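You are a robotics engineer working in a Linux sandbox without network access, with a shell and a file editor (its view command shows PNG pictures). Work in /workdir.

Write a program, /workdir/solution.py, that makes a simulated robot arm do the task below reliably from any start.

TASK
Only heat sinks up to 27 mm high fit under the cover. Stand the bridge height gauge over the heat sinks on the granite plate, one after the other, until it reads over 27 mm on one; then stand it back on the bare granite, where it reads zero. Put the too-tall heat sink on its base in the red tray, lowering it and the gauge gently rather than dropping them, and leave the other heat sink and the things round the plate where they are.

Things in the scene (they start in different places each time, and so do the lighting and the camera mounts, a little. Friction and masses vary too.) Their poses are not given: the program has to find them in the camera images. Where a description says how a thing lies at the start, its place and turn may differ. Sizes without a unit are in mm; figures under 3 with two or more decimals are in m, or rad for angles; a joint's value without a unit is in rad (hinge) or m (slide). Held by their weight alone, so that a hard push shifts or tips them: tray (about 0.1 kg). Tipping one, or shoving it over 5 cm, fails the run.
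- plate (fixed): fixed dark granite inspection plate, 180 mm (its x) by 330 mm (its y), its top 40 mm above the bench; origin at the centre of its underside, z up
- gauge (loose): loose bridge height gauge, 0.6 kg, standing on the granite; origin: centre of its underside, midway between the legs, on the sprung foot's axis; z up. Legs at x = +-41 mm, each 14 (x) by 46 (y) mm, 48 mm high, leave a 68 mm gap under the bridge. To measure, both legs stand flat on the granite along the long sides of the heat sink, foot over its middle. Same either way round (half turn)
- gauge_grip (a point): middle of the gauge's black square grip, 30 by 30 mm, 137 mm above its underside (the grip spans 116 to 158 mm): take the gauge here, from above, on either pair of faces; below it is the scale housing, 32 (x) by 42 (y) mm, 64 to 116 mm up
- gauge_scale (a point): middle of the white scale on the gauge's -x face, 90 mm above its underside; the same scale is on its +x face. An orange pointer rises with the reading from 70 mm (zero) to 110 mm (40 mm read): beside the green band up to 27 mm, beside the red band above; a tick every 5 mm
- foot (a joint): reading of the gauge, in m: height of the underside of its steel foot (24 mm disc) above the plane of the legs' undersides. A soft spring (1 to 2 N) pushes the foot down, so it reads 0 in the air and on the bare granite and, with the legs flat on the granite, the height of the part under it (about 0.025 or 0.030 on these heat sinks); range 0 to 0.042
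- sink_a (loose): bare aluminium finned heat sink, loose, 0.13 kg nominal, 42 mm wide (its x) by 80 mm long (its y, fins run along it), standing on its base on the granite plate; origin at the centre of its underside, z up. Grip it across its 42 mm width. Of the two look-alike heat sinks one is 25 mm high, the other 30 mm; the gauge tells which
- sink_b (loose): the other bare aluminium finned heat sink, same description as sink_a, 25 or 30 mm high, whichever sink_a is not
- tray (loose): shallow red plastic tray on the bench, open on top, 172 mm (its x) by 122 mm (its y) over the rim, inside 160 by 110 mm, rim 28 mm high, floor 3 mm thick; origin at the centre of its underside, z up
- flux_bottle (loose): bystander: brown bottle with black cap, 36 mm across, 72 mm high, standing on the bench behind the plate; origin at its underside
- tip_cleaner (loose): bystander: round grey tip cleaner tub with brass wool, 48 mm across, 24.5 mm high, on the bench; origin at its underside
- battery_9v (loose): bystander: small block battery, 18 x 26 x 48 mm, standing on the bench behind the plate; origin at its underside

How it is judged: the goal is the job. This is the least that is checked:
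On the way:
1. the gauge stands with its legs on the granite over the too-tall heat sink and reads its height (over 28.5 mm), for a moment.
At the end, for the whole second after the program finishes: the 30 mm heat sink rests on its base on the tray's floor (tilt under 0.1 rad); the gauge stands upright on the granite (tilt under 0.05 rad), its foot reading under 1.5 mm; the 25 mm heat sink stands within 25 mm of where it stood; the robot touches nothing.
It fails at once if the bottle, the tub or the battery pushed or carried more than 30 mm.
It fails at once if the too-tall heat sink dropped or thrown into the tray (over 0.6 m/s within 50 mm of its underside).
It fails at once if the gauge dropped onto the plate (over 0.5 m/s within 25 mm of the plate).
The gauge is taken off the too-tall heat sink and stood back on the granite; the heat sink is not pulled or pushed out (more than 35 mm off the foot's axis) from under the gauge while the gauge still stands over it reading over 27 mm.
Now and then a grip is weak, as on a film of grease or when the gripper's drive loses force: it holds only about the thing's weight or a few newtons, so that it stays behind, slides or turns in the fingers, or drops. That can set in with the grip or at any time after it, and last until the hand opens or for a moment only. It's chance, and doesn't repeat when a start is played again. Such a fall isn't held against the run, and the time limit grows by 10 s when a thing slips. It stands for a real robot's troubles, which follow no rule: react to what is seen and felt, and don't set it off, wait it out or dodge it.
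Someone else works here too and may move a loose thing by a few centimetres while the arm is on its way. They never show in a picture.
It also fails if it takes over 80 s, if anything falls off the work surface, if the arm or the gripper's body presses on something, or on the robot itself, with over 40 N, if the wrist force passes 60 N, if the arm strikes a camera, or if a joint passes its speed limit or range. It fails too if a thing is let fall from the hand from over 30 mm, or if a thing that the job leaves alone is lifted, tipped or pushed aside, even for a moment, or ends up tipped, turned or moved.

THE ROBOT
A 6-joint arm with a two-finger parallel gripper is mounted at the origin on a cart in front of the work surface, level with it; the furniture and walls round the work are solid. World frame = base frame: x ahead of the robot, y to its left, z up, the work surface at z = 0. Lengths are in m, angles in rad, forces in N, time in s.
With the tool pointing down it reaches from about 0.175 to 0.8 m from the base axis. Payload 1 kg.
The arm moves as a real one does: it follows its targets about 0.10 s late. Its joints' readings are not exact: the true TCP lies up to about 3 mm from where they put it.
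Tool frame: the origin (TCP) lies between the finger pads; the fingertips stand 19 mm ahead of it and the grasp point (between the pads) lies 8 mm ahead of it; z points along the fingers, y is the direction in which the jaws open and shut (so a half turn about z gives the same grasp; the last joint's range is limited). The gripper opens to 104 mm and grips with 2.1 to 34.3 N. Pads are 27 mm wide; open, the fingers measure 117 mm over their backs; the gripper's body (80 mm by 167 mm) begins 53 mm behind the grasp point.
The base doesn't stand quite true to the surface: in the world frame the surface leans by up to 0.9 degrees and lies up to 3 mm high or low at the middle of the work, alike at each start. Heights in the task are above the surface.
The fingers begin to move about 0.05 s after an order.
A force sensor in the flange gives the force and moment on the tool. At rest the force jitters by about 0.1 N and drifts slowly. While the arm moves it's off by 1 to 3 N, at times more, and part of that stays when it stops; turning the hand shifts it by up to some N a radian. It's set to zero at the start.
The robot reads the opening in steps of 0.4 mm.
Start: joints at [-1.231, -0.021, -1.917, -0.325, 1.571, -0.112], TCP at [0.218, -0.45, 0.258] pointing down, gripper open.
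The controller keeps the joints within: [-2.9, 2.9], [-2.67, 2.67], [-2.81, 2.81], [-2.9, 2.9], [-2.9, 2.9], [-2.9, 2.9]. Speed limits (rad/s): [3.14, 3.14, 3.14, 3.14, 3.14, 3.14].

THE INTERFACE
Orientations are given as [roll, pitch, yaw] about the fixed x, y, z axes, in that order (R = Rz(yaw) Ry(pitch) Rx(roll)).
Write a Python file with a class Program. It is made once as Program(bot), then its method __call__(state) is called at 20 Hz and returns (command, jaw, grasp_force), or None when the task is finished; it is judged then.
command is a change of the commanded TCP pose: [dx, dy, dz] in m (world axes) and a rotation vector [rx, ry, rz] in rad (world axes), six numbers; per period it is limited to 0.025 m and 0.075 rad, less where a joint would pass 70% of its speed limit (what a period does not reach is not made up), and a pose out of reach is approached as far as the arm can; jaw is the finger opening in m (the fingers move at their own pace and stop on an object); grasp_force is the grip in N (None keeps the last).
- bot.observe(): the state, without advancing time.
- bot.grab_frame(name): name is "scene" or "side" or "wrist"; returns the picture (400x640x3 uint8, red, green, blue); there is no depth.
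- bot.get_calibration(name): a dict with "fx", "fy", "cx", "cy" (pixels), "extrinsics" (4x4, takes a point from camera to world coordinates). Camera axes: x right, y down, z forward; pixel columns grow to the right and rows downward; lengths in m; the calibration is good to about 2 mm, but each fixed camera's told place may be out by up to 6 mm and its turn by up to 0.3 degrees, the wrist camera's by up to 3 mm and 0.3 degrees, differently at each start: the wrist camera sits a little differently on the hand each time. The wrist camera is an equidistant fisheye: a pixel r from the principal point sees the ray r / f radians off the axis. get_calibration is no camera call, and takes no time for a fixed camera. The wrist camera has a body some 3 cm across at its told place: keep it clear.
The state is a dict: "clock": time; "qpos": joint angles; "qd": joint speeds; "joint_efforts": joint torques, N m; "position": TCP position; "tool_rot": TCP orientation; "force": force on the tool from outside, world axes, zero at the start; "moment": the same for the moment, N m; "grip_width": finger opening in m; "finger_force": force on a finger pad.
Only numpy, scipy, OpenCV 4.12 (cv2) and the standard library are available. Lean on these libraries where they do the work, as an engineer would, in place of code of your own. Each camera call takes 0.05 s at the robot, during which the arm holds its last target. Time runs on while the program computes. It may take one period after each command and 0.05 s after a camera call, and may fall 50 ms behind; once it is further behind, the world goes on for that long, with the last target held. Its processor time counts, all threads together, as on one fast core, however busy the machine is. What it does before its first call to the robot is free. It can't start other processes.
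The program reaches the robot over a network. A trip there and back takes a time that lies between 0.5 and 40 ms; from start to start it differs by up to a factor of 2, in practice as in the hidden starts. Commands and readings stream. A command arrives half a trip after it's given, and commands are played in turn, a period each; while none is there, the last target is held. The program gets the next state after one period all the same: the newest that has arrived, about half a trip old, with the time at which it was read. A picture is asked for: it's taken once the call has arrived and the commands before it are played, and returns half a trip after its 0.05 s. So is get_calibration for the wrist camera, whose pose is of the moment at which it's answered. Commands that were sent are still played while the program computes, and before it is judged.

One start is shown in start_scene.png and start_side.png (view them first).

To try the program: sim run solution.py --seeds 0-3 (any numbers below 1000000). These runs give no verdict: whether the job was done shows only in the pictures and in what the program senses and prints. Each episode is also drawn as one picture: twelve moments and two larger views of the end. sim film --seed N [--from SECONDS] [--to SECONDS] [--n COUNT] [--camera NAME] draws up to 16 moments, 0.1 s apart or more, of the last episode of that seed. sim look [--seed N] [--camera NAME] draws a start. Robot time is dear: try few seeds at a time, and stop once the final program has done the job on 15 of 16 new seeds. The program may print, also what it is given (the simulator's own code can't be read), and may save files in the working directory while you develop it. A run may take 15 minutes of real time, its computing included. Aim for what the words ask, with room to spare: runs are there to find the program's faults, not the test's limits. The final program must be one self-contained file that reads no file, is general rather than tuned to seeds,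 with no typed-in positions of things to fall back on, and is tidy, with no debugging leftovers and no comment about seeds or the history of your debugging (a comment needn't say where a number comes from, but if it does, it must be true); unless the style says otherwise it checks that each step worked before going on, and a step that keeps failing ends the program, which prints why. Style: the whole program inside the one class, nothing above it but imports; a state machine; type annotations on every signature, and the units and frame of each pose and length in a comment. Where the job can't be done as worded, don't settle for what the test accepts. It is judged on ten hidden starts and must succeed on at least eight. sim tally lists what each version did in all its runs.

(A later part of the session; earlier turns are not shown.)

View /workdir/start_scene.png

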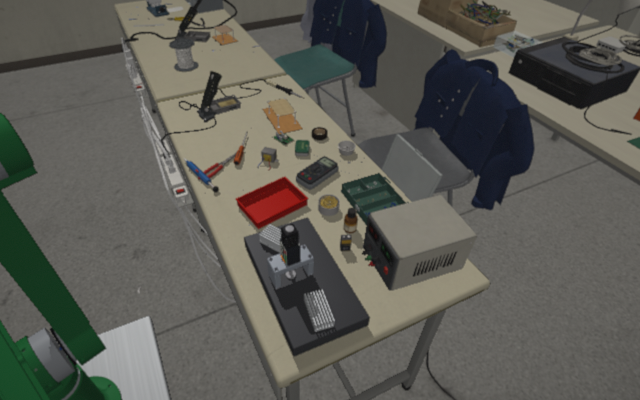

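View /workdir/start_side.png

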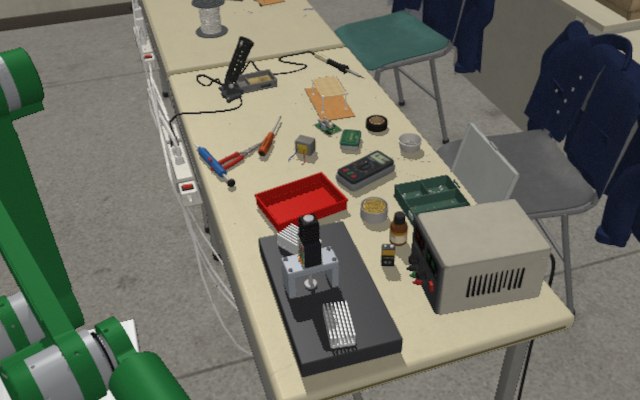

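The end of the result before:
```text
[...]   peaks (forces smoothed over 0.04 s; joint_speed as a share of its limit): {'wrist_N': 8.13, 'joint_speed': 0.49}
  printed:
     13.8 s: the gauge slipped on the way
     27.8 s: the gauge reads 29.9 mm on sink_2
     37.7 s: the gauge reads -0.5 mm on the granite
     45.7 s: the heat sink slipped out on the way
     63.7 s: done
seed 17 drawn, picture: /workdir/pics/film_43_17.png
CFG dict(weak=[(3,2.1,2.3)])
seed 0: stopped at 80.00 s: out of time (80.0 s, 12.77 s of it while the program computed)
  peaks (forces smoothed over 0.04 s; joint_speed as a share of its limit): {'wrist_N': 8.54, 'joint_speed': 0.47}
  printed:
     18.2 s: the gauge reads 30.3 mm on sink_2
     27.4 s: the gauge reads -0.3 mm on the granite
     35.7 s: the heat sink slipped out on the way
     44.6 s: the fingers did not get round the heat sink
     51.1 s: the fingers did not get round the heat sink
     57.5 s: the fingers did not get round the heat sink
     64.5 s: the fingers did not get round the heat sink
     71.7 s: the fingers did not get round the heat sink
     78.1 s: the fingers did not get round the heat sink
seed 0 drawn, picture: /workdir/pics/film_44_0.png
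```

```bash
cd /workdir; python3 u.py 16 | awk '$1>13&&$1<24'; python3 u.py 0 | awk '$1>35&&$1<48'; python3 u.py 4 | awk '$1>12&&$1<22'; python3 - <<'E'
from u import *
A=load(16)[0];B=load(0)[0];C=load(4)[0];D=load(17)[0]
sheet([v[0] for v in (A[7],A[8],A[11],B[19],B[20],B[22],C[17],D[8],D[-1])])
E
```

View /workdir/a.png

```text
 13.7 view 7 tool (-5.6 8.8 214.2 | -62.7 -0.7 -179.3) err [  2.7   3.6   4.3  -1.2 -10.9 -18.9] F [ 0.2 -0.4  0.8]
 13.7 ## the gauge slipped on the way
 15.4 view 8 tool (1.8 82.1 223.3 | -61.2 0.0 179.8) err [-0.8 -0.7 -1.2 -1.2  2.8  5.8] F [-0.2 -0.5  0.4]
 16.4 view 9 tool (-81.6 70.3 224.4 | -61.4 0.1 179.9) err [ 0.1 -0.9 -0.4  0.1  1.4  3.6] F [ 0.3 -0.  -0.2]
 16.4     fit gauge (-5.6 21.6 4.7 | -69.0 1.5 -2.7) [0.94 0.4 ]
 16.4     fit gauge (-21.3 65.7 38.8 | -66.0 19.1 0.9) [0.84 0.63]
 16.4     fit gauge (22.0 -27.3 37.9 | -63.7 -19.0 0.8) [0.79 0.51]
 16.4     fit gauge (-3.5 26.4 28.9 | -65.1 3.0 0.9) [0.94 0.92]
 16.4     fit sink_1 (-16.4 3.3 -0.0 | -76.0 0.0 -0.0) [0.45 0.97]
 16.4     fit sink_2 (2.7 92.7 -0.0 | -7.6 -0.0 -0.0) [0.64 1.  ]
 18.2 view 10 tool (-3.0 17.0 230.7 | -65.1 3.1 -179.2) err [-0.5 -1.2 -0.7  0.1  1.5 -0.1] F [-0.6 -0.1  0.3]
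 18.2     fit gauge (-4.1 26.1 28.8 | -64.6 3.0 0.9) [0.63 0.98]
 20.0 view 11 tool (-3.2 17.9 171.2 | -64.4 3.1 -179.1) err [-0.2 -0.3 -0.3  0.5  0.7  2.4] F [0.  0.3 0.2]
 20.0     fit gauge (-4.0 25.7 28.8 | -64.9 3.0 0.9) [0.62 0.96]
 21.9 view 12 tool (-5.0 26.1 206.0 | -63.8 -0.0 179.8) err [-0.5  0.5 -0.3 -1.7  1.   5.7] F [-0.3 -0.4 -7.2]
 21.9     fit gauge (-4.8 24.8 62.4 | -64.0 -0.2 -0.6) [0.63 0.98]
 23.7 view 13 tool (-0.2 97.0 182.3 | -96.9 0.1 180.0) err [-0.  -0.1 -0.1  0.5 -0.5  0.9] F [-0.9 -0.  -6.6]
 23.7     fit gauge (1.1 96.8 39.8 | -97.6 0.1 -0.1) [0.62 0.98]
 23.7     fit sink_1 (-15.7 1.2 -0.0 | -76.1 0.0 -0.0) [0.85 0.96]
 23.7     fit sink_2 (3.2 90.6 -0.0 | -7.4 0.0 0.0) [0.31 1.  ]
 35.7 ## the heat sink slipped out on the way
 37.1 view 18 tool (25.0 189.3 224.7 | -90.4 0.0 180.0) err [-0.7  0.4 -0.2  0.4  0.3  1.1] F [ 2.  -1.1 -0.3]
 38.0 view 19 tool (-53.6 219.7 224.8 | -90.4 -0.1 -180.0) err [ 0.1  0.1 -0.2 -0.8 -0.2  1.7] F [ 2.  -0.5 -0. ]
 38.0     fit tray (7.2 263.1 -40.0 | -95.0 -0.0 -0.0) [0.68 0.98]
 38.0     fit sink_2 (-67.2 111.6 -31.6 | -81.4 -0.0 0.5) [0.87 0.22]
 38.0     fit sink_2 (17.7 102.4 0.0 | -98.8 0.0 0.0) [0.85 0.71]
 43.0 view 20 tool (17.5 102.0 204.6 | 81.1 -0.0 -180.0) err [-0.2 -0.3 -0.3  0.1  0.3 -1.1] F [-5.  -7.7  0.1]
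 43.0     fit gauge (-7.8 14.5 0.0 | -14.8 0.0 -0.0) [0.61 0.81]
 43.0     fit sink_2 (15.8 104.3 -0.0 | 81.1 -0.0 -0.0) [0.85 0.91]
 44.6 view 21 tool (16.5 104.5 62.6 | 81.0 -0.0 179.9) err [ 0.5  0.1  0.5 -0.3 -1.4 -0.2] F [-4.9 -7.9  0.3]
 44.6     fit sink_2 (23.8 106.4 0.0 | 84.5 0.0 0.0) [0.13 0.23]
 44.6     fit sink_2 (15.8 104.3 -0.0 | 81.1 -0.0 -0.0) [0. 0.]
 44.6 ## the fingers did not get round the heat sink
 46.6 view 22 tool (-33.0 47.6 224.9 | 80.9 0.0 180.0) err [ 0.3 -0.5 -0.1 -0.3 -0.1 -2.1] F [-4.4 -8.  -0.3]
 47.5 view 23 tool (40.4 6.1 224.7 | 81.1 -0.0 -180.0) err [-0.3 -0.  -0.2  0.1  0.4  0. ] F [-5.  -8.3 -0.6]
 47.5     fit gauge (-9.4 14.5 0.0 | -15.0 -0.0 0.0) [0.85 0.96]
 47.5     fit tray (1.5 257.4 -40.0 | -95.2 -0.0 -0.0) [0.41 0.86]
 47.5     fit tray (7.1 261.5 -40.0 | -95.1 -0.0 -0.0) [0.39 0.04]
 47.5     fit sink_2 (-76.2 114.1 -38.5 | 98.8 -0.5 0.2) [0.91 0.19]
 47.5     fit sink_2 (14.3 103.2 0.0 | 81.1 0.0 0.0) [0.85 0.93]
 13.3 view 6 tool (0.4 -111.0 206.7 | -10.8 0.1 180.0) err [-0.1  0.3 -0.2  0.6  0.6  0.4] F [ 2.2 -0.4 -6.8]
 13.3     fit gauge (1.4 -110.4 63.8 | -11.1 -0.6 -0.1) [0.62 1.  ]
 16.5 view 7 tool (-54.2 97.5 183.3 | -7.0 -0.1 180.0) err [ 0.2 -0.   0.2 -0.1 -0.7 -0. ] F [ 2.4 -0.7 -6.5]
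 16.5     fit gauge (-52.9 98.4 40.5 | -7.4 -0.6 -0.1) [0.62 0.97]
 16.5     fit sink_1 (17.2 -0.0 0.0 | 86.2 -0.0 -0.0) [0.87 0.87]
 16.5     fit sink_2 (-31.7 107.8 0.0 | -91.2 -0.0 -0.0) [0.28 0.96]
 16.5     fit sink_2 (-60.1 97.8 -0.0 | -94.5 -0.0 -0.0) [0.28 0.16]
 18.4 view 8 tool (-114.0 105.0 207.3 | -6.9 -0.1 179.9) err [ 0.1  0.1  0.2 -1.2 -1.   0.9] F [ 3.2 -1.2 -7.6]
 18.4     fit gauge (-112.8 105.5 64.6 | -7.3 -0.5 -0.1) [0.62 0.94]
 18.4     fit sink_1 (16.2 1.1 0.0 | 86.2 -0.0 -0.0) [0.92 0.93]
 18.4     fit sink_2 (-31.2 109.0 0.0 | -91.4 -0.0 -0.0) [0.85 0.9 ]
 18.4 ## a heat sink is not where it was
 20.4 view 9 tool (-31.2 109.0 183.2 | -1.3 0.0 180.0) err [-0.   0.4  0.1  0.4 -0.1  0.8] F [ 3.  -0.4 -6.9]
 20.4     fit gauge (-30.7 110.2 41.7 | -1.4 -0.1 -0.1) [0.62 0.94]
 20.4     fit sink_1 (17.0 0.1 0.0 | 86.5 0.0 0.0) [0.92 0.92]
 20.4     fit sink_2 (-31.8 107.5 0.0 | -91.3 -0.0 -0.0) [0.3 1. ]
```

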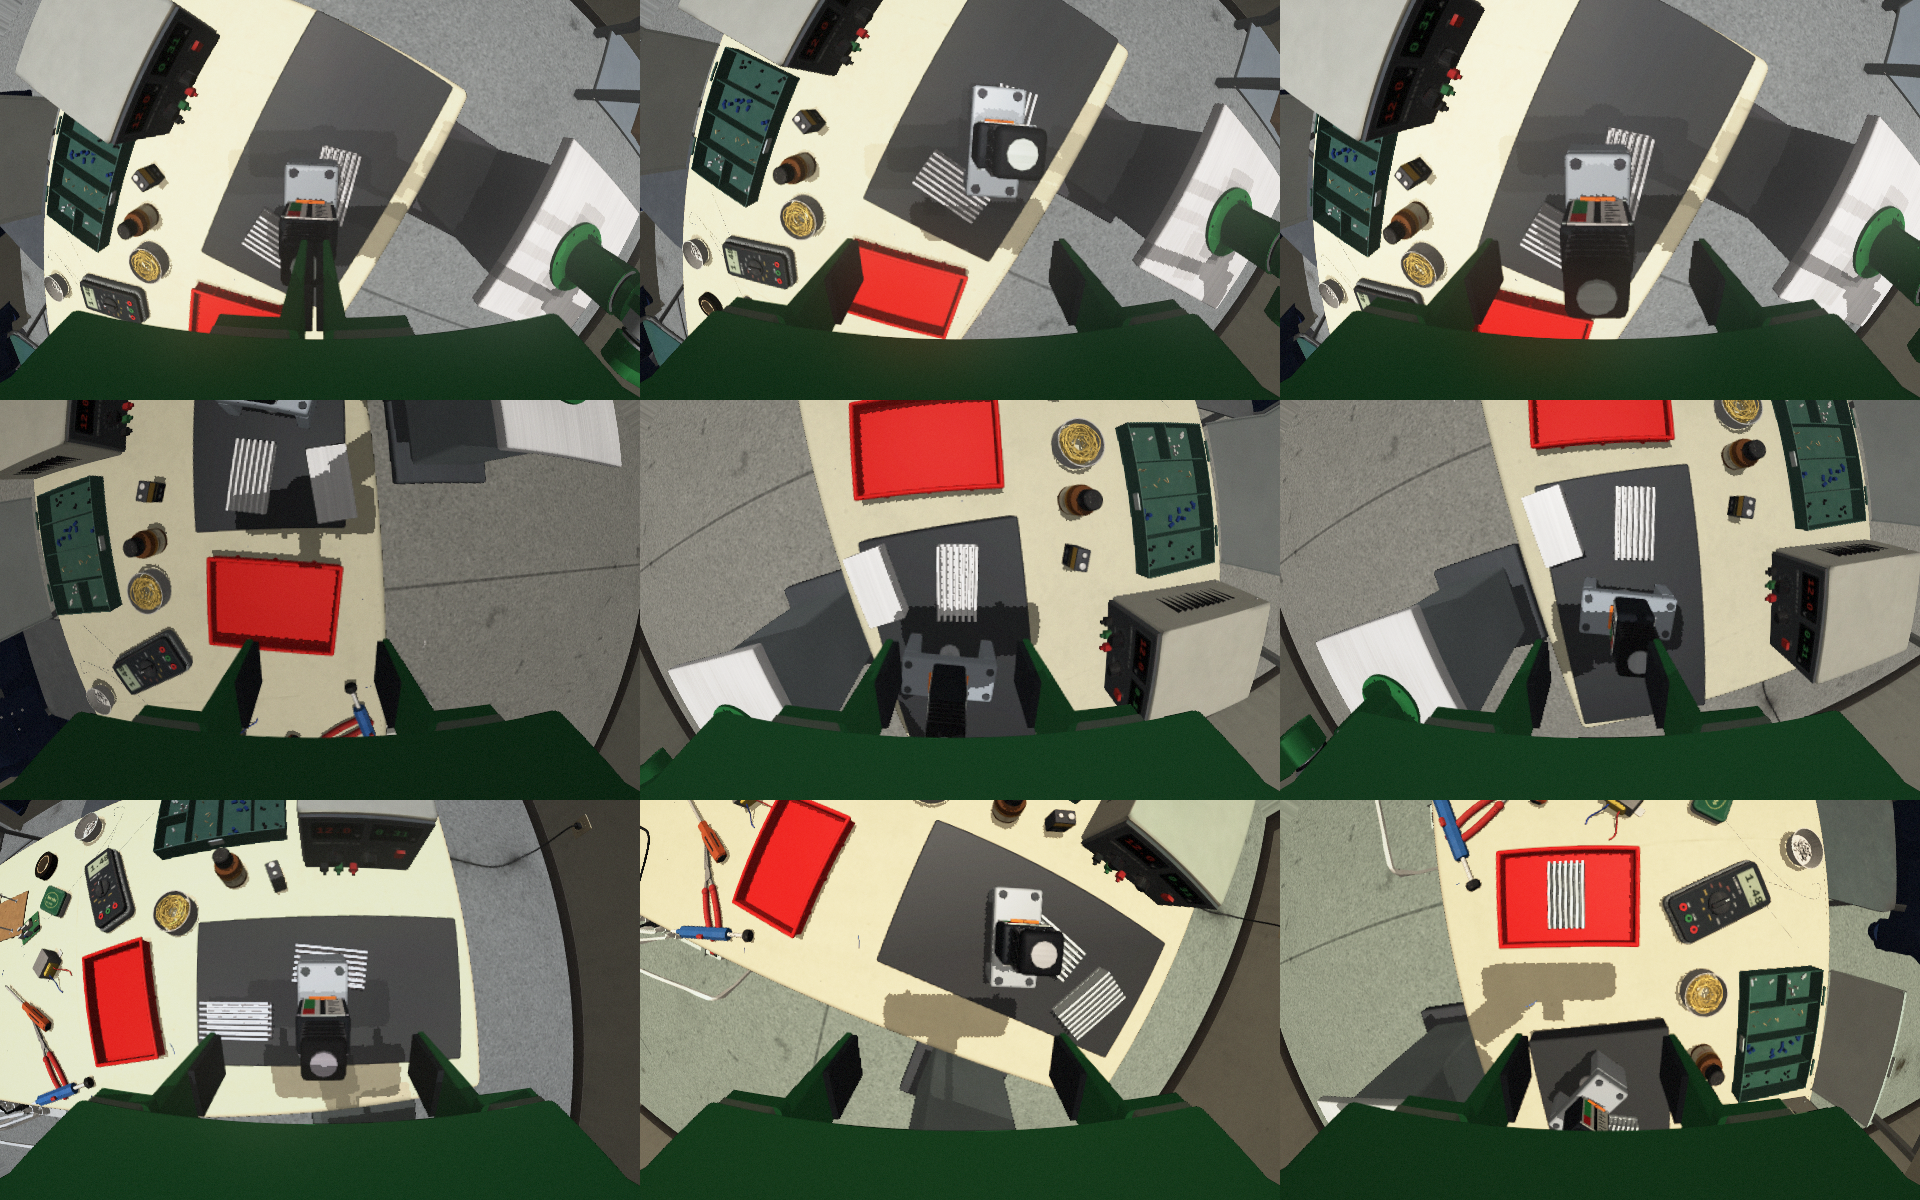

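```bash
cd /workdir; python3 - <<'E'
from ed import *
import ed,re
a=ed.s.index("        visits: Counter");b=ed.s.index("    def find_plate")
ed.s=ed.s[:a]+'''        try:
            while self.current is not self.State.DONE:
                self.current = yield from handlers[self.current]()
            self.report("done")
        except self.GiveUp as reason:
            self.report(f"giving up in {self.current.name}: {reason}")

    def report(self, message: str) -> None:
        """Prints a message with the time of the last reading from the robot."""
        print(f"{self.state['clock']:5.1f} s: {message}")

    def setback(self, message: str, remedy: Program.State) -> Program.State:
        """Says what went wrong and hands on the state that deals with it, unless it keeps happening."""
        self.failures[self.current] += 1
        if self.failures[self.current] >= self.MAX_FAILURES:
            raise self.GiveUp(f"failed {self.MAX_FAILURES} times; last time, {message}")
        self.report(message)
        return remedy

'''+ed.s[b:]
rep("MAX_VISITS = 8","MAX_FAILURES = 4")
rep("""        self.machine = self.run()""","""        self.failures: Counter[Program.State] = Counter()
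        self.current = self.State.FIND_PLATE
        self.machine = self.run()""")
rep("""            self.report("neither heat sink reads too tall; gauging both again")
            self.untested = sorted(self.SINKS, key=lambda name: name == sink)
""","""            raise self.GiveUp("neither heat sink reads over the limit")
""")
rep('0.001 if other == "gauge" else 0.005','0.001 if other == "gauge" else 0.007')
fn('locate_sink','''
    def locate_sink(self) -> Generator[Program.Order, None, Program.State]:
        """Backs off and finds the too-tall heat sink: the job is done if it stands in the tray."""
        sink = self.too_tall
        yield from self.put_back(0.062)
        last = self.poses[sink]
        views = yield from self.inspect(self.resting(last))
        self.track_all(views[-1], ("gauge", "tray"))
        levels = (self.TRAY_FLOOR - self.PLATE_SIZE[2], 0.0)  # m above the granite
        fits = []
        for level in levels:
            rough = self.search(sink, views, self.resting(last, level), (0.1, 0.1), np.pi / 2, 0.0013)
            fit, _ = self.refine(sink, views, rough, 0.003, 0.03)
            is_other = self.gap(fit[None, :3, 3], self.other_sink(sink), self.SINK_SIZE) < 0.012
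            if not is_other and self.support(sink, views, fit)[1] > self.MIN_FOUND:
                fits.append(fit)
        if not fits:
            return self.setback("no upright too-tall heat sink in sight", self.State.LOCATE_SINK)
        pose = self.best_fit(sink, views, fits)
        level = min(levels, key=lambda height: abs(height - self.height_of(pose)))
        self.poses[sink] = self.resting(pose, level)
        in_tray = level < 0 and self.gap(pose[None, :3, 3], self.poses["tray"], self.TRAY_SIZE) < -0.02
        if in_tray and self.agree(pose, self.poses[sink], 0.011, 0.1):
            return self.State.DONE
        return self.setback("the heat sink is not flat in the tray yet", self.State.TAKE_SINK)
''')
ed.s=re.sub(r'self\.state\b','self.sensed',ed.s)
save()
E
awk 'length>110{print FILENAME":"NR": "length}' solution.py; sed -n 1,640p solution.py | head -c 29000
```

```text
solution.py:196: 111
solution.py:208: 111
solution.py:312: 122
solution.py:343: 119
solution.py:410: 113
solution.py:567: 117
solution.py:586: 118
solution.py:668: 116
solution.py:706: 111
solution.py:731: 114
solution.py:810: 112
solution.py:847: 112
from __future__ import annotations

from collections import Counter
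from collections.abc import Callable, Generator
from enum import Enum, auto
from typing import Any, NamedTuple

import cv2
import numpy as np
from scipy.optimize import least_squares
from scipy.spatial.transform import Rotation


class Program:
    """Gauges the heat sinks, parks the gauge and puts the too-tall heat sink in the tray.

    Lengths are in m, angles in rad, forces in N and times in s throughout. A pose is a 4x4
    matrix that takes points from a thing's own frame (origin at the centre of its underside,
    z up) to the world frame, unless a comment names another frame. The things are found by
    matching models of their edges to the pictures.

    Each state is a generator that yields one order per period and returns the next state.
    """

    class State(Enum):
        FIND_PLATE = auto()
        SURVEY = auto()
        TAKE_GAUGE = auto()
        STAND_OVER_SINK = auto()
        READ_GAUGE = auto()
        PARK_GAUGE = auto()
        CHECK_ZERO = auto()
        RECOVER_GAUGE = auto()
        TAKE_SINK = auto()
        PLACE_SINK = auto()
        LOCATE_SINK = auto()
        DONE = auto()

    class GiveUp(Exception):
        """The job cannot be finished; the message says why."""

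    class View(NamedTuple):
        rgb: np.ndarray
        grey: np.ndarray
        redness: np.ndarray
        lens: tuple[float, float, float, float]  # fx, fy, cx, cy in pixels
        fisheye: bool
        camera: np.ndarray  # camera pose, world frame, m
        hand: list[Program.Solid]  # the parts of the hand that block the view

    class Edges(NamedTuple):
        points: np.ndarray  # Nx3, thing's frame, m
        normals: np.ndarray  # Nx3 unit vectors from dark to bright, thing's frame
        weights: np.ndarray  # N, summing to one

    # TCP step (world axes, m and rad), jaw opening (m), grip force (N)
    Order = tuple[np.ndarray, float, float]
    # World pose, and the lowest and highest corner of a box in that pose's frame, m
    Solid = tuple[np.ndarray, np.ndarray]

    SINKS = ("sink_1", "sink_2")
    # Sizes (x, y, z) in each thing's own frame, m. In these frames the jaws always shut along y.
    PLATE_SIZE = (0.180, 0.330, 0.040)
    SINK_SIZE = (0.080, 0.042, 0.0275)  # the height is midway between the two kinds
    TRAY_SIZE = (0.122, 0.172, 0.028)
    BRIDGE_SIZE = (0.096, 0.046, 0.064)
    HOUSING_SIZE = (0.032, 0.042, 0.116)
    GRIP_SIZE = (0.030, 0.030, 0.158)
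    BODY_SIZE = (0.080, 0.167, 0.0)  # gripper's body, tool frame
    # Heights above a thing's underside, m
    GAUGE_TCP_HEIGHT = 0.143
    SINK_TCP_HEIGHT = 0.030
    TRAY_FLOOR = 0.003
    HEIGHT_LIMIT = 0.027

    # Heights above the granite, m
    CARRY_HEIGHT = 0.064  # gauge's legs: they clear the heat sinks even if it slides in the fingers
    HOVER_HEIGHT = 0.040  # gauge's legs, for the last look before it is stood down
    CRUISE_HEIGHT = 0.205  # TCP: the fingertips clear the standing gauge

    CAMERA_OFFSET = 0.078  # m, wrist camera along tool x
    JAW_OPEN = 0.104  # m
    GRIP_FORCE = 28.0  # N
    PERIOD = 0.05  # s
    # A thing counts as seen with this share of its edges in sight, and this share of those found.
    MIN_IN_SIGHT = 0.12
    MIN_FOUND = 0.45
    MAX_FAILURES = 4  # per state

    def __init__(self, bot: Any) -> None:
        cv2.setNumThreads(1)
        self.bot = bot
        self.models = self.build_models()
        self.sensed = bot.observe()
        self.target = self.tool_pose()  # commanded TCP pose, world frame
        self.jaw = self.JAW_OPEN  # commanded opening, m
        self.mount_error = np.zeros(3)  # true less told place of the wrist camera, its frame, m
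        self.poses: dict[str, np.ndarray] = {}  # last known pose of each thing, world frame
        self.granite = np.eye(4)  # middle of the plate's top, world frame
        self.in_hand = np.eye(4)  # pose of the held thing, tool frame
        self.unloaded = 0.0  # vertical wrist force just before the last grip, N
        self.untested: list[str] = []  # heat sinks yet to be gauged, next first
        self.too_tall: str | None = None
        self.wrist_looks = 0
        self.failures: Counter[Program.State] = Counter()
        self.current = self.State.FIND_PLATE
        self.machine = self.run()

    def __call__(self, state: dict[str, Any]) -> Program.Order | None:
        self.sensed = state
        return next(self.machine, None)

    # ------------------------------------------------------------------ state machine

    def run(self) -> Generator[Program.Order, None, None]:
        """Steps through the states until the job is done or one of them keeps failing."""
        handlers = {
            self.State.FIND_PLATE: self.find_plate,
            self.State.SURVEY: self.survey,
            self.State.TAKE_GAUGE: self.take_gauge,
            self.State.STAND_OVER_SINK: self.stand_over_sink,
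            self.State.READ_GAUGE: self.read_gauge,
            self.State.PARK_GAUGE: self.park_gauge,
            self.State.CHECK_ZERO: self.check_zero,
            self.State.RECOVER_GAUGE: self.recover_gauge,
            self.State.TAKE_SINK: self.take_sink,
            self.State.PLACE_SINK: self.place_sink,
            self.State.LOCATE_SINK: self.locate_sink,
        }
        try:
            while self.current is not self.State.DONE:
                self.current = yield from handlers[self.current]()
            self.report("done")
        except self.GiveUp as reason:
            self.report(f"giving up in {self.current.name}: {reason}")

    def report(self, message: str) -> None:
        """Prints a message with the time of the last reading from the robot."""
        print(f"{self.sensed['clock']:5.1f} s: {message}")

    def setback(self, message: str, remedy: Program.State) -> Program.State:
        """Says what went wrong and hands on the state that deals with it, unless it keeps happening."""
        self.failures[self.current] += 1
        if self.failures[self.current] >= self.MAX_FAILURES:
            raise self.GiveUp(f"failed {self.MAX_FAILURES} times; last time, {message}")
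        self.report(message)
        return remedy

    def find_plate(self) -> Generator[Program.Order, None, Program.State]:
        """Finds the plate roughly with a fixed camera."""
        for camera in ("scene", "side"):
            pose, score = self.find_dark_plate(self.look(camera))
            if score > 0.12:
                self.poses["plate"] = pose
                self.granite = pose @ self.make_pose(z=self.PLATE_SIZE[2])
                return self.State.SURVEY
        yield from self.wait(0.3)
        return self.setback("no plate in the fixed cameras' pictures", self.State.FIND_PLATE)

    def survey(self) -> Generator[Program.Order, None, Program.State]:
        """Locates everything, and the camera's mount, from three wrist views."""
        views = []
        outward = self.facing(self.granite, self.bearing(self.granite))
        # Camera x, y (m) and heading (rad), plate's frame with x away from the robot
        for x, y, yaw in ((-0.035, -0.09, -0.7), (0.06, 0.0, 0.0), (-0.035, 0.11, 0.6)):
            yield from self.move(self.viewpoint(outward @ self.make_pose(x, y, 0, yaw), 0.235))
            views.append(self.look())
        plate = self.search("plate", views, self.poses["plate"], (0.06, 0.06), 0.25, 0.003)
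        self.poses = {"plate": plate}
        plate, shift = self.refine("plate", views, plate, 0.005, 0.015, 0.003, (0.008, 0.005, 0.003, 0.002))
        views = [self.remounted(view, shift) for view in views]
        self.mount_error += shift
        self.poses["plate"] = plate
        self.granite = plate @ self.make_pose(z=self.PLATE_SIZE[2])
        for name in ("gauge", *self.SINKS):
            rough = self.search(name, views, self.granite, (0.085, 0.16), np.pi / 2, 0.0013)
            self.poses[name], _ = self.refine(name, views, rough, 0.003)
        self.poses["tray"] = self.search("tray", views, plate, (0.25, 0.45), np.pi / 2, 0.004)
        for name, pose in self.poses.items():
            if self.support(name, views, pose)[1] < (0.1 if name == "tray" else self.MIN_FOUND):
                return self.setback(f"{name} not clearly seen", self.State.SURVEY)
        # The one that looks taller goes first, but only the gauge decides.
        self.untested = sorted(self.SINKS, key=lambda sink: -self.height_of(self.poses[sink]))
        # The things standing on the granite give its height better than its outline does.
        standing = ("gauge", *self.SINKS)
        self.granite = self.raised(self.granite, np.mean([self.height_of(self.poses[n]) for n in standing]))
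        for name in standing:
            self.poses[name] = self.resting(self.poses[name])
        self.poses["tray"] = self.resting(self.poses["tray"], -self.PLATE_SIZE[2])
        return self.State.TAKE_GAUGE

    def take_gauge(self) -> Generator[Program.Order, None, Program.State]:
        """Grips the gauge with a scale facing the wrist camera, and lifts it."""
        self.poses["gauge"] = self.facing(self.poses["gauge"], self.yaw_of(self.target))
        stops = (0.0,)
        if not self.agree(self.target, self.tool_over(self.poses["gauge"], self.GAUGE_TCP_HEIGHT), 0.015, 0.5):
            yield from self.rise()
            stops = (0.06, 0.0)
        self.jaw = self.JAW_OPEN
        if not (yield from self.approach("gauge", self.GAUGE_TCP_HEIGHT, stops)):
            return self.setback("the gauge is not where it was", self.State.RECOVER_GAUGE)
        if not (yield from self.grip("gauge", self.GRIP_SIZE[1])):
            return self.setback("the fingers missed the gauge's grip", self.State.RECOVER_GAUGE)
        yield from self.move(self.raised(self.target, 0.012), 0.1, settle=0.2)
        if self.unloaded - self.sensed["force"][2] < 2.0:
            return self.setback("the gauge's weight is not felt", self.State.RECOVER_GAUGE)
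        yield from self.move(self.holding(self.resting(self.poses["gauge"], self.CARRY_HEIGHT)), 0.13)
        if not self.gauge_held(self.look()) or self.height_of(self.poses["gauge"]) < self.CARRY_HEIGHT - 0.007:
            return self.setback("the gauge slipped on lifting", self.State.RECOVER_GAUGE)
        return self.State.PARK_GAUGE if self.too_tall else self.State.STAND_OVER_SINK

    def stand_over_sink(self) -> Generator[Program.Order, None, Program.State]:
        """Stands the gauge astride the next heat sink."""
        return (yield from self.stand_gauge(self.plan_straddle(), {self.untested[0]}, self.State.READ_GAUGE,
                                            self.State.STAND_OVER_SINK))

    def read_gauge(self) -> Generator[Program.Order, None, Program.State]:
        """Reads the free-standing gauge and judges the heat sink under it."""
        reading = yield from self.take_reading()
        if reading is None or not 0.022 < reading < 0.033:
            return self.setback(f"no usable reading on {self.untested[0]}", self.State.TAKE_GAUGE)
        sink = self.untested.pop(0)
        self.report(f"the gauge reads {reading * 1000:.1f} mm on {sink}")
        if reading > self.HEIGHT_LIMIT:
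            self.too_tall = sink
            self.models[sink] = self.sink_model(reading)
        elif not self.untested:
            raise self.GiveUp("neither heat sink reads over the limit")
        return self.State.TAKE_GAUGE

    def park_gauge(self) -> Generator[Program.Order, None, Program.State]:
        """Stands the gauge on bare granite, out of the hand's way."""
        return (yield from self.stand_gauge(self.plan_parking(), set(), self.State.CHECK_ZERO,
                                            self.State.PARK_GAUGE))

    def check_zero(self) -> Generator[Program.Order, None, Program.State]:
        """Checks that the parked gauge reads zero."""
        reading = yield from self.take_reading()
        if reading is None or abs(reading) > 0.0025:
            return self.setback("the parked gauge does not read zero", self.State.RECOVER_GAUGE)
        self.report(f"the gauge reads {reading * 1000:.1f} mm on the granite")
        return self.State.TAKE_SINK

    def recover_gauge(self) -> Generator[Program.Order, None, Program.State]:
        """Lets go of the gauge once it is borne up, and finds it afresh, upright or leaning."""
        yield from self.put_back(self.JAW_OPEN)
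        last = self.resting(self.poses["gauge"])
        views = yield from self.inspect(last)
        # Lean (rad) and height (m): on the granite, or with either leg or both on a heat sink
        stances = [(0.0, 0.0), (0.33, 0.015), (-0.33, 0.015), (0.0, self.SINK_SIZE[2])]
        found, pose = 0.0, last
        for lean, height in stances:
            around = self.nudged(self.raised(last, height), np.r_[0, 0, 0, lean * last[:3, 1]])
            rough = self.search("gauge", views, around, (0.07, 0.07), 0.9, 0.0015)
            fit, _ = self.refine("gauge", views, rough, 0.005, 0.06, reaches=(0.008, 0.005, 0.003, 0.002))
            found, pose = max((found, pose), (self.support("gauge", views, fit)[1], fit), key=lambda f: f[0])
            if found > 0.8:
                break
        if found < 0.6:
            return self.setback("no standing gauge in sight", self.State.RECOVER_GAUGE)
        upright = self.resting(pose)
        self.poses["gauge"] = upright if self.agree(pose, upright, 0.006, 0.06) else pose
        self.track_all(views[-1], self.SINKS)
        return self.State.TAKE_GAUGE

    def take_sink(self) -> Generator[Program.Order, None, Program.State]:
        """Grips the too-tall heat sink across its width and lifts it."""
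        sink = self.too_tall
        yield from self.rise()
        self.poses[sink] = self.clearest_way(self.poses[sink])
        yield from self.move(self.tool_over(self.resting(self.poses[sink]), self.CRUISE_HEIGHT))
        if sink not in self.track_all(self.look(), ("gauge", *self.SINKS)):
            return self.setback("the heat sink is not where it was", self.State.LOCATE_SINK)
        if self.hand_room(self.poses[sink], self.poses["gauge"]) < 0.004:
            blocked = self.hand_room(self.clearest_way(self.poses[sink]), self.poses["gauge"]) < 0.004
            return self.setback("the gauge is in the hand's way",
                                self.State.TAKE_GAUGE if blocked else self.State.TAKE_SINK)
        above = self.tool_over(self.resting(self.poses[sink]), self.CRUISE_HEIGHT)
        if not self.agree(self.target, above, 0.006, 0.05):
            yield from self.move(above, settle=0.0)
        self.jaw = self.plan_opening()
        if not (yield from self.approach(sink, self.SINK_TCP_HEIGHT, (0.032, 0.0))):
            return self.setback("the fingers did not get round the heat sink", self.State.LOCATE_SINK)
        if not (yield from self.grip(sink, self.SINK_SIZE[1])):
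            return self.setback("the fingers missed the heat sink", self.State.LOCATE_SINK)
        yield from self.move(self.raised(self.target, 0.05), 0.15, self.hand_empty, settle=0.0)
        if self.hand_empty():
            return self.setback("the heat sink slipped on lifting", self.State.LOCATE_SINK)
        return self.State.PLACE_SINK

    def place_sink(self) -> Generator[Program.Order, None, Program.State]:
        """Carries the heat sink to the middle of the tray and lowers it to the floor."""
        sink, hover = self.too_tall, 0.048  # m above the bench, clear of the rim
        self.poses["tray"] = self.clearest_way(self.poses["tray"])
        route = self.plan_route(self.poses["tray"])
        for _ in range(4):
            aim = self.poses["tray"]
            for waypoint in (*route, self.raised(aim, hover)):
                if not (yield from self.move(self.holding(waypoint), 0.3, self.hand_empty, settle=0.0)):
                    break
            yield from self.wait(0.25)
            self.poses[sink] = self.tool_pose() @ self.in_hand
            if self.hand_empty():
                return self.setback("the heat sink slipped out on the way", self.State.LOCATE_SINK)
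            if self.track("tray", self.look()) and self.agree(aim, self.poses["tray"], 0.006, 0.08):
                break
            route = []
        else:
            return self.setback("cannot line the heat sink up with the tray", self.State.PLACE_SINK)
        if not (yield from self.set_down(self.raised(self.poses["tray"], self.TRAY_FLOOR), 3.0, 0.02)):
            return self.setback("the heat sink did not meet the tray's floor as expected",
                                self.State.PLACE_SINK if self.still_aloft(self.poses["tray"]) else self.State.LOCATE_SINK)
        yield from self.release(0.07)
        return self.State.LOCATE_SINK

    def locate_sink(self) -> Generator[Program.Order, None, Program.State]:
        """Backs off and finds the too-tall heat sink: the job is done if it stands in the tray."""
        sink = self.too_tall
        yield from self.put_back(0.062)
        last = self.poses[sink]
        views = yield from self.inspect(self.resting(last))
        self.track_all(views[-1], ("gauge", "tray"))
        levels = (self.TRAY_FLOOR - self.PLATE_SIZE[2], 0.0)  # m above the granite
        fits = []
        for level in levels:
            rough = self.search(sink, views, self.resting(last, level), (0.1, 0.1), np.pi / 2, 0.0013)
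            fit, _ = self.refine(sink, views, rough, 0.003, 0.03)
            is_other = self.gap(fit[None, :3, 3], self.other_sink(sink), self.SINK_SIZE) < 0.012
            if not is_other and self.support(sink, views, fit)[1] > self.MIN_FOUND:
                fits.append(fit)
        if not fits:
            return self.setback("no upright too-tall heat sink in sight", self.State.LOCATE_SINK)
        pose = self.best_fit(sink, views, fits)
        level = min(levels, key=lambda height: abs(height - self.height_of(pose)))
        self.poses[sink] = self.resting(pose, level)
        in_tray = level < 0 and self.gap(pose[None, :3, 3], self.poses["tray"], self.TRAY_SIZE) < -0.02
        if in_tray and self.agree(pose, self.poses[sink], 0.011, 0.1):
            return self.State.DONE
        return self.setback("the heat sink is not flat in the tray yet", self.State.TAKE_SINK)

    # ------------------------------------------------------------------ handling

    def approach(self, name: str, tcp_height: float, stops: tuple[float, ...]) -> Generator[Program.Order, None, bool]:
        """Brings the open hand round a thing, lining up afresh at each stop (m above the grasp).

        At the grasp the TCP is tcp_height (m) above the thing's underside.
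        """
        for stop in stops:
            for _ in range(4):
                aim = self.tool_over(self.poses[name], tcp_height)
                if not (yield from self.move(self.raised(aim, stop), 0.25 if stop else 0.07,
                                             self.bump_guard(15.0 if stop else 7.0))):
                    return False
                if not self.track(name, self.look()):
                    return False
                grasp = self.tool_over(self.poses[name], tcp_height)
                if self.agree(aim, grasp, 0.005 if stop else 0.0025, 0.05):
                    break
                if not stop and not self.agree(aim, grasp, 0.012, 0.2):
                    return False
            else:
                return False
        return True

    def inspect(self, place: np.ndarray) -> Generator[Program.Order, None, list[Program.View]]:
        """Takes two wrist views from either side of a world pose in the plane of the granite."""
        yield from self.rise()
        centre = self.resting(self.make_pose(*place[:3, 3], self.yaw_of(self.target)))
        views = []
        for side in (1, -1):
            yield from self.move(self.viewpoint(centre @ self.make_pose(0.015 * side, 0.04 * side), 0.225))
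            views.append(self.look())
        return views

    def put_back(self, opening: float) -> Generator[Program.Order, None, None]:
        """Opens a shut hand by opening (m) or more, first lowering what it holds until it is borne up."""
        if self.jaw > 0:
            return
        if not self.hand_empty():
            yield from self.move(self.raised(self.target, -self.CARRY_HEIGHT - 0.004), 0.04,
                                 lambda: self.hand_empty() or self.sensed["force"][2] > self.unloaded + 1.5)
        yield from self.release(min(max(opening, self.sensed["grip_width"] + 0.015), self.JAW_OPEN))

    def grip(self, name: str, width: float) -> Generator[Program.Order, None, bool]:
        """Shuts the fingers on a thing and tells whether they stopped at its width (m)."""
        self.jaw, self.unloaded = 0.0, self.sensed["force"][2]
        yield from self.await_fingers()
        self.in_hand = np.linalg.inv(self.tool_pose()) @ self.poses[name]
        return abs(self.sensed["grip_width"] - width) < 0.004

    def release(self, opening: float) -> Generator[Program.Order, None, None]:
        """Opens the fingers to opening (m)."""
        self.jaw = opening
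        yield from self.await_fingers()

    def await_fingers(self) -> Generator[Program.Order, None, None]:
        """Holds the arm still until the fingers have stopped."""
        yield from self.wait(0.15)
        for _ in range(20):
            before = self.sensed["grip_width"]
            yield from self.wait(0.1)
            if abs(self.sensed["grip_width"] - before) < 0.0006:
                return

    def hand_empty(self) -> bool:
        return self.sensed["grip_width"] < 0.024

    def still_aloft(self, spot: np.ndarray) -> bool:
        """Whether the hand still holds its thing well above a world pose."""
        return not self.hand_empty() and self.height_of(self.target) > self.height_of(self.holding(spot)) + 0.008

    def gauge_held(self, view: Program.View) -> bool:
        """Whether the gauge is still seen in the fingers; updates its pose in world and hand."""
        tool = self.tool_pose()
        self.poses["gauge"] = tool @ self.in_hand
        if self.hand_empty():
            return False
        slid = [tool @ self.make_pose(z=slide) @ self.in_hand for slide in np.arange(-0.012, 0.036, 0.002)]
        likeliest = max(slid, key=lambda pose: self.support("gauge", [view], pose)[1])
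        pose, _ = self.refine("gauge", [view], likeliest, 0.003, 0.03, reaches=(0.005, 0.003, 0.002))
        if self.support("gauge", [view], pose)[1] < 0.6:
            return False
        if not self.agree(pose, self.poses["gauge"], 0.004, 0.03):
            self.poses["gauge"], self.in_hand = pose, np.linalg.inv(tool) @ pose
        return True

    def carry_gauge(self, spot: np.ndarray) -> Generator[Program.Order, None, bool]:
        """Carries the gauge over a world pose; stops, and returns false, on feeling a slip or a bump."""
        above = self.raised(self.holding(spot), self.CARRY_HEIGHT)
        sag = self.height_of(above) - self.height_of(self.target)
        if sag > 0.003:
            yield from self.move(self.raised(self.target, sag), 0.1)
        load, squeeze, bumped = self.sensed["force"][2], self.sensed["finger_force"], self.bump_guard(12.0)

        def upset() -> bool:
            return (self.hand_empty() or bumped() or abs(self.sensed["force"][2] - load) > 3.5
                    or self.sensed["finger_force"] < 0.6 * squeeze)

        return (yield from self.move(above, 0.15, upset, settle=0.1))

    def stand_gauge(self, spot: np.ndarray, needed: set[str], success: Program.State,
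                    again: Program.State) -> Generator[Program.Order, None, Program.State]:
        """Takes the gauge to a world pose and stands it there, if the needed heat sinks are seen."""
        hover = self.raised(spot, self.HOVER_HEIGHT)
        if (yield from self.carry_gauge(spot)):
            yield from self.move(self.holding(hover), 0.07, self.bump_guard(6.0))
        view = self.look()
        if not self.gauge_held(view):
            return self.setback("the gauge slipped on the way", self.State.RECOVER_GAUGE)
        if not self.agree(self.poses["gauge"], hover, 0.006, 0.04):
            return self.setback("the gauge is not over its place", again)
        before = {sink: self.poses[sink] for sink in self.SINKS}
        seen = self.track_all(view, self.SINKS)
        if not needed <= seen or not all(self.agree(before[s], self.poses[s], 0.009, 0.15) for s in seen):
            yield from self.peek(spot)
            return self.setback("a heat sink is not where it was", again)
        self.poses.update(before)  # from clear views, so better than those half hidden by the gauge
        if not (yield from self.set_down(spot, 7.0, 0.012)):
            return self.setback("the gauge did not meet the granite as expected",
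                                again if self.still_aloft(spot) else self.State.RECOVER_GAUGE)
        self.poses["gauge"] = spot
        yield from self.release(0.08)
        return success

    def peek(self, spot: np.ndarray) -> Generator[Program.Order, None, None]:
        """Draws the held gauge back from over a world pose to see the heat sinks it hides."""
        yield from self.carry_gauge(spot @ self.make_pose(-0.06))
        yield from self.wait(0.15)
        view = self.look()
        if self.gauge_held(view):
            self.track_all(view, self.SINKS)

    def set_down(self, spot: np.ndarray, force: float, early: float) -> Generator[Program.Order, None, bool]:
        """Lowers the held thing to a world pose until it is borne up by force (N).

        True if that is felt there, no more than early (m) too high.
        """
        down = self.holding(spot)
        rest = self.sensed["force"][2]

        def stop() -> bool:
            return self.hand_empty() or self.sensed["force"][2] - rest > force

        for rise, speed in ((0.005, 0.06), (-0.008, 0.018)):  # m, m/s
            if not (yield from self.move(self.raised(down, rise), speed, stop, settle=0.0)):
                return not self.hand_empty() and self.height_of(self.target) < self.height_of(down) + early
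        return False

    def take_reading(self) -> Generator[Program.Order, None, float | None]:
        """Reads the released gauge (m), swinging the open hand back for a squarer view of it."""
        view = self.look()
        if not self.track("gauge", view):
            return None
        stance, _ = self.refine("gauge", [view], self.poses["gauge"], 0.001, 0.03)
        if not self.agree(stance, self.resting(stance), 0.005, 0.05):
            return None
        upright = self.target
        yield from self.move(self.nudged(upright, np.r_[0, 0, 0, -0.4 * upright[:3, 1]]))
        reading = self.read_scale(self.look())
        yield from self.move(upright, settle=0.0)
        return reading

    def read_scale(self, view: Program.View) -> float | None:
        """Reading (m), from how far the pointer's top edge lies below the top of the red band."""
        zs, ys = np.arange(0.058, 0.122, 0.0002), np.arange(-0.02, 0.02, 0.0005)  # gauge's frame, m
        face = np.dstack([np.full((len(zs), len(ys)), 0.017), *np.meshgrid(ys, zs)])
        colours = self.sample(view, view.rgb, self.to_world(self.poses["gauge"], face)).astype(np.float32)
        red, green, blue = cv2.split(colours)
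        hue = (green - blue) / np.maximum(red - blue, 1)
        vivid = red - green > 0.5 * np.percentile(red - green, 98)
        # Rows with at least 5 mm of red band, and with at least 14 mm of orange pointer
        band = np.sum(vivid & (hue < 0.18), axis=1) >= 10
        pointer = np.sum(vivid & (hue >= 0.18), axis=1) >= 28
        if not band.any() or not pointer.any():
            return None
        band_top, pointer_edge = 0.040, 0.0005  # m: reading there; edge's height above the reading
        return float(band_top - (zs[band].max() - zs[pointer].max()) - pointer_edge)

    # ------------------------------------------------------------------ planning

    def gap(self, outline: np.ndarray, pose: np.ndarray, size: tuple[float, float, float]) -> np.ndarray:
        """Least level distance (m) from each outline of world points to a box at a world pose."""
        beyond = np.abs(self.to_local(pose, outline)[..., :2]) - np.array(size[:2]) / 2
        distance = np.linalg.norm(np.maximum(beyond, 0), axis=-1) + np.minimum(beyond.max(axis=-1), 0)
        return distance.min(axis=-1)

    def outlines(self, poses: np.ndarray, size: tuple[float, float, float], x: float = 0.0) -> np.ndarray:
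        """World points (m) round a box at x (m) in the frame of each of a stack of world poses."""
        corners = self.box(size)[:, :2]
        points = np.vstack([self.rectangle((*size[:2], 0.0), 0.012)[:, :3],
                            [[a, b, 0] for a in corners[:, 0] for b in corners[:, 1]]]) + [x, 0, 0]
        return points @ np.swapaxes(poses[..., :3, :3], -1, -2) + poses[..., None, :3, 3]

    def edge_margin(self, outline: np.ndarray) -> np.ndarray:
        """How far (m)
```

```bash
cd /workdir; python3 - <<'E'
from u import *
for s in (2,5,6,7,8,9,10,11,12,13):
    L=load(s)[1];i=[k for k in range(len(L)-1) if L[k][2]==0 and L[k+1][2]>0][-1]
    print(s,np.array([l[0]['force'][2] for l in L[i-8:i+2]]).round(1))
from ed import *
fn('set_down','''
    def set_down(self, spot: np.ndarray, force: float, early: float) -> Generator[Program.Order, None, bool]:
        """Lowers the held thing to a world pose until it is borne up by force (N).

        True if that is felt there, no more than early (m) too high, and lasts when the arm stops.
        """
        down = self.holding(spot)
        rest = self.sensed["force"][2]

        def stop() -> bool:
            return self.hand_empty() or self.sensed["force"][2] - rest > force

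        for rise, speed in ((0.005, 0.06), (-0.008, 0.018), (-0.010, 0.018)):  # m above the spot, m/s
            if (yield from self.move(self.raised(down, rise), speed, stop, settle=0.0)):
                continue
            if self.hand_empty():
                return False
            if self.sensed["force"][2] - rest > 0.6 * force:
                return self.height_of(self.target) < self.height_of(down) + early
        return False
''')
fn('rise','''
    def rise(self, height: float) -> Generator[Program.Order, None, None]:
        """Lifts the TCP straight up to a height (m) above the granite, if it is lower."""
        short = height - self.height_of(self.target)
        if short > 0.003:
            yield from self.move(self.raised(self.target, short), 0.25, settle=0.0)
''')
import ed
rep("""        yield from self.rise()
        centre =""","""        yield from self.rise(self.VIEW_HEIGHT)
        centre =""")
ed.s=ed.s.replace("self.rise()","self.rise(self.CRUISE_HEIGHT)")
rep("0.04 * side), 0.225))","0.04 * side)))")
rep("0, yaw), 0.235))","0, yaw)))")
fn('viewpoint','''
    def viewpoint(self, pose: np.ndarray) -> np.ndarray:
        """World pose of the TCP that puts the camera over a world pose in the plane of the granite."""
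        return self.tool_over(pose @ self.make_pose(-self.CAMERA_OFFSET), self.VIEW_HEIGHT)
''')
rep("""the standing gauge

""","""the standing gauge
    VIEW_HEIGHT = 0.235  # TCP, for pictures from above
    SINK_LOW_ROUTE = 0.055  # carried heat sink's base: clears all but the gauge
    SINK_HIGH_ROUTE = 0.180  # carried heat sink's base: clears the gauge too

""")
rep("""        return [self.raised(end, 0.05 if room > 0.015 else 0.18) for end in ends]""","""        height = self.SINK_LOW_ROUTE if room > 0.015 else self.SINK_HIGH_ROUTE
        return [self.raised(end, height) for end in ends]""")
rep("self.raised(self.target, 0.05), 0.15, self.hand_empty, settle=0.0)","self.raised(self.target, self.SINK_LOW_ROUTE), 0.15, self.hand_empty, settle=0.0)")
rep("""        stops = (0.0,)
        if not self.agree(self.target, self.tool_over(self.poses["gauge"], self.GAUGE_TCP_HEIGHT), 0.015, 0.5):
""","""        grasp = self.tool_over(self.poses["gauge"], self.GAUGE_TCP_HEIGHT)  # TCP, world frame
        stops = (0.0,)  # m above the grasp
        if not self.agree(self.target, grasp, 0.015, 0.5):
""")
rep("""        if not self.gauge_held(self.look()) or self.height_of""","""        held = self.gauge_held(self.look())
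        if not held or self.height_of""")
rep("""            return self.setback("the heat sink did not meet the tray's floor as expected",
                                self.State.PLACE_SINK if self.still_aloft(self.poses["tray"]) else""","""            aloft = self.still_aloft(self.poses["tray"])
            return self.setback("the heat sink did not meet the tray's floor as expected",
                                self.State.PLACE_SINK if aloft else""")
rep("tcp_height: float, stops:","tcp_height: float,\n                 stops:")
rep("""        return not self.hand_empty() and self.height_of(self.target) > self.height_of(self.holding(spot)) + 0.008""","""        above = self.height_of(self.target) - self.height_of(self.holding(spot))  # m
        return not self.hand_empty() and above > 0.008""")
rep("""    def hand_empty(self) -> bool:
""",'''    def hand_empty(self) -> bool:
        """Whether the fingers have shut further than the gauge or a heat sink would let them."""
''')
rep("""        hand = np.max([self.hand_room(grasp, spots) for grasp in self.ways_round(self.poses[self.too_tall])], axis=0)""","""        grasps = self.ways_round(self.poses[self.too_tall])
        hand = np.max([self.hand_room(grasp, spots) for grasp in grasps], axis=0)""")
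rep("""        places = np.mgrid""","""        # x, y, z (m) and yaw (rad), in the frame of the granite
        places = np.mgrid""")
rep("""self.poses["gauge"]) for share in""","""self.poses["gauge"])
                   for share in""")
rep("""        return self.make_view(self.bot.grab_frame(camera), self.bot""","""        picture = self.bot.grab_frame(camera)
        return self.make_view(picture, self.bot""")
rep("Opens a shut hand by opening (m) or more, first lowering what it holds until it is borne up.","Opens a shut hand to at least opening (m), first lowering what it holds until it is borne up.")
rep("""        grey: np.ndarray
        redness: np.ndarray
""","""        grey: np.ndarray  # from the weakest colour channel, so that the red tray is dark
        redness: np.ndarray  # bright where the picture is red
""")
rep("""        hover = self.raised(spot, self.HOVER_HEIGHT)
""","""        hover = self.raised(spot, self.HOVER_HEIGHT)  # gauge, world frame
""")
rep("self.holding(spot), self.CARRY_HEIGHT)\n","self.holding(spot), self.CARRY_HEIGHT)  # TCP, world frame\n")
rep("        down = self.holding(spot)\n","        down = self.holding(spot)  # TCP, world frame\n")
rep("        upright = self.target\n","        upright = self.target  # TCP, world frame\n")
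rep("self.poses[sink]), self.CRUISE_HEIGHT)\n","self.poses[sink]), self.CRUISE_HEIGHT)  # TCP, world frame\n")
rep("""last = self.resting(self.poses["gauge"])\n""","""last = self.resting(self.poses["gauge"])  # world frame\n""")
save()
E
awk 'length>112{print FILENAME":"NR": "length}' solution.py; sim run solution.py --seeds 100-107
```

```text
2 [-1.2 -1.3 -1.3 -1.1  1.2  3.4  7.5  6.1  5.6  5.3]
5 [-1.1 -1.2 -1.5 -1.2 -1.   3.9  7.1  5.9  6.1  5.9]
6 [-1.2 -1.1 -1.1 -1.4  0.8  3.5  6.1  5.4  5.7  5.6]
7 [-1.4 -1.7 -1.1  0.9  1.4  3.   4.8  4.   3.4  3.4]
8 [-1.2 -0.8 -0.9 -1.  -1.2  3.3  6.8  6.6  5.5  5. ]
9 [-1.4 -1.6 -1.7 -1.9 -1.6  2.2  5.7  5.3  5.2  5.2]
10 [-0.6 -0.6 -0.7 -0.6  1.7  4.1  5.6  4.4  3.9  3.7]
11 [-1.1 -1.  -0.5  1.2  1.2  5.   7.   6.5  5.9  6. ]
12 [-1.  -0.7 -0.5 -0.3 -0.9  3.   7.   6.1  5.6  5.3]
13 [-0.6 -0.9 -0.9 -0.9 -1.   1.7  5.5  5.4  5.2  5.2]
solution.py:685: 116
solution.py:749: 114
seed 100: ran (47.28 s, 5.0 s of it while the program computed)
  peaks (forces smoothed over 0.04 s; joint_speed as a share of its limit): {'wrist_N': 7.72, 'joint_speed': 0.52}
  printed:
     18.1 s: the gauge reads 30.1 mm on sink_2
     27.5 s: the gauge reads 0.5 mm on the granite
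     44.8 s: done
seed 101: ran (44.21 s, 4.88 s of it while the program computed)
  peaks (forces smoothed over 0.04 s; joint_speed as a share of its limit): {'wrist_N': 7.67, 'joint_speed': 0.5}
  printed:
     17.7 s: the gauge reads 30.3 mm on sink_2
     27.0 s: the gauge reads 0.5 mm on the granite
     41.7 s: done
seed 102: ran (56.44 s, 5.91 s of it while the program computed)
  peaks (forces smoothed over 0.04 s; joint_speed as a share of its limit): {'wrist_N': 7.67, 'joint_speed': 0.53}; upsets: ['tray was moved 26 mm at 25.4 s']
  printed:
     18.5 s: the gauge reads 24.9 mm on sink_1
     28.5 s: the gauge reads 30.7 mm on sink_2
     38.0 s: the gauge reads 0.9 mm on the granite
     54.0 s: done
seed 103: ran (44.53 s, 5.01 s of it while the program computed)
  peaks (forces smoothed over 0.04 s; joint_speed as a share of its limit): {'wrist_N': 9.02, 'joint_speed': 0.5}; upsets: ['tray was moved 18 mm at 33.8 s']
  printed:
     18.2 s: the gauge reads 30.7 mm on sink_1
     27.4 s: the gauge reads 0.3 mm on the granite
     41.9 s: done
seed 104: ran (52.22 s, 5.44 s of it while the program computed)
  peaks (forces smoothed over 0.04 s; joint_speed as a share of its limit): {'wrist_N': 9.52, 'joint_speed': 0.5}
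  printed:
     18.0 s: the gauge reads 30.1 mm on sink_2
     20.7 s: the gauge slipped on lifting
     35.9 s: the gauge reads 0.1 mm on the granite
     49.5 s: done
seed 105: ran (48.5 s, 5.33 s of it while the program computed)
  peaks (forces smoothed over 0.04 s; joint_speed as a share of its limit): {'wrist_N': 7.22, 'joint_speed': 0.51}; upsets: ['tray was moved 29 mm at 38.9 s']
  printed:
     19.6 s: the gauge reads 29.9 mm on sink_2
     29.9 s: the gauge reads -0.1 mm on the granite
     46.3 s: done
seed 106: ran (45.83 s, 4.83 s of it while the program computed)
  peaks (forces smoothed over 0.04 s; joint_speed as a share of its limit): {'wrist_N': 7.98, 'joint_speed': 0.5}
  printed:
     18.9 s: the gauge reads 30.5 mm on sink_2
     28.4 s: the gauge reads 0.5 mm on the granite
     43.4 s: done
seed 107: ran (24.47 s, 2.76 s of it while the program computed)
  peaks (forces smoothed over 0.04 s; joint_speed as a share of its limit): {'wrist_N': 7.78, 'joint_speed': 0.34}
  printed:
     15.9 s: the gauge did not meet the granite as expected
     17.9 s: the gauge is not over its place
     21.0 s: the gauge did not meet the granite as expected
     23.0 s: giving up in STAND_OVER_SINK: failed 4 times; last time, the gauge is not over its place
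seed 100 drawn, picture: /workdir/pics/film_52_100.png
seed 101 drawn, picture: /workdir/pics/film_52_101.png
seed 102 drawn, picture: /workdir/pics/film_52_102.png
seed 103 drawn, picture: /workdir/pics/film_52_103.png
seed 104 drawn, picture: /workdir/pics/film_52_104.png
seed 105 drawn, picture: /workdir/pics/film_52_105.png
seed 106 drawn, picture: /workdir/pics/film_52_106.png
seed 107 drawn, picture: /workdir/pics/film_52_107.png
8 run
```

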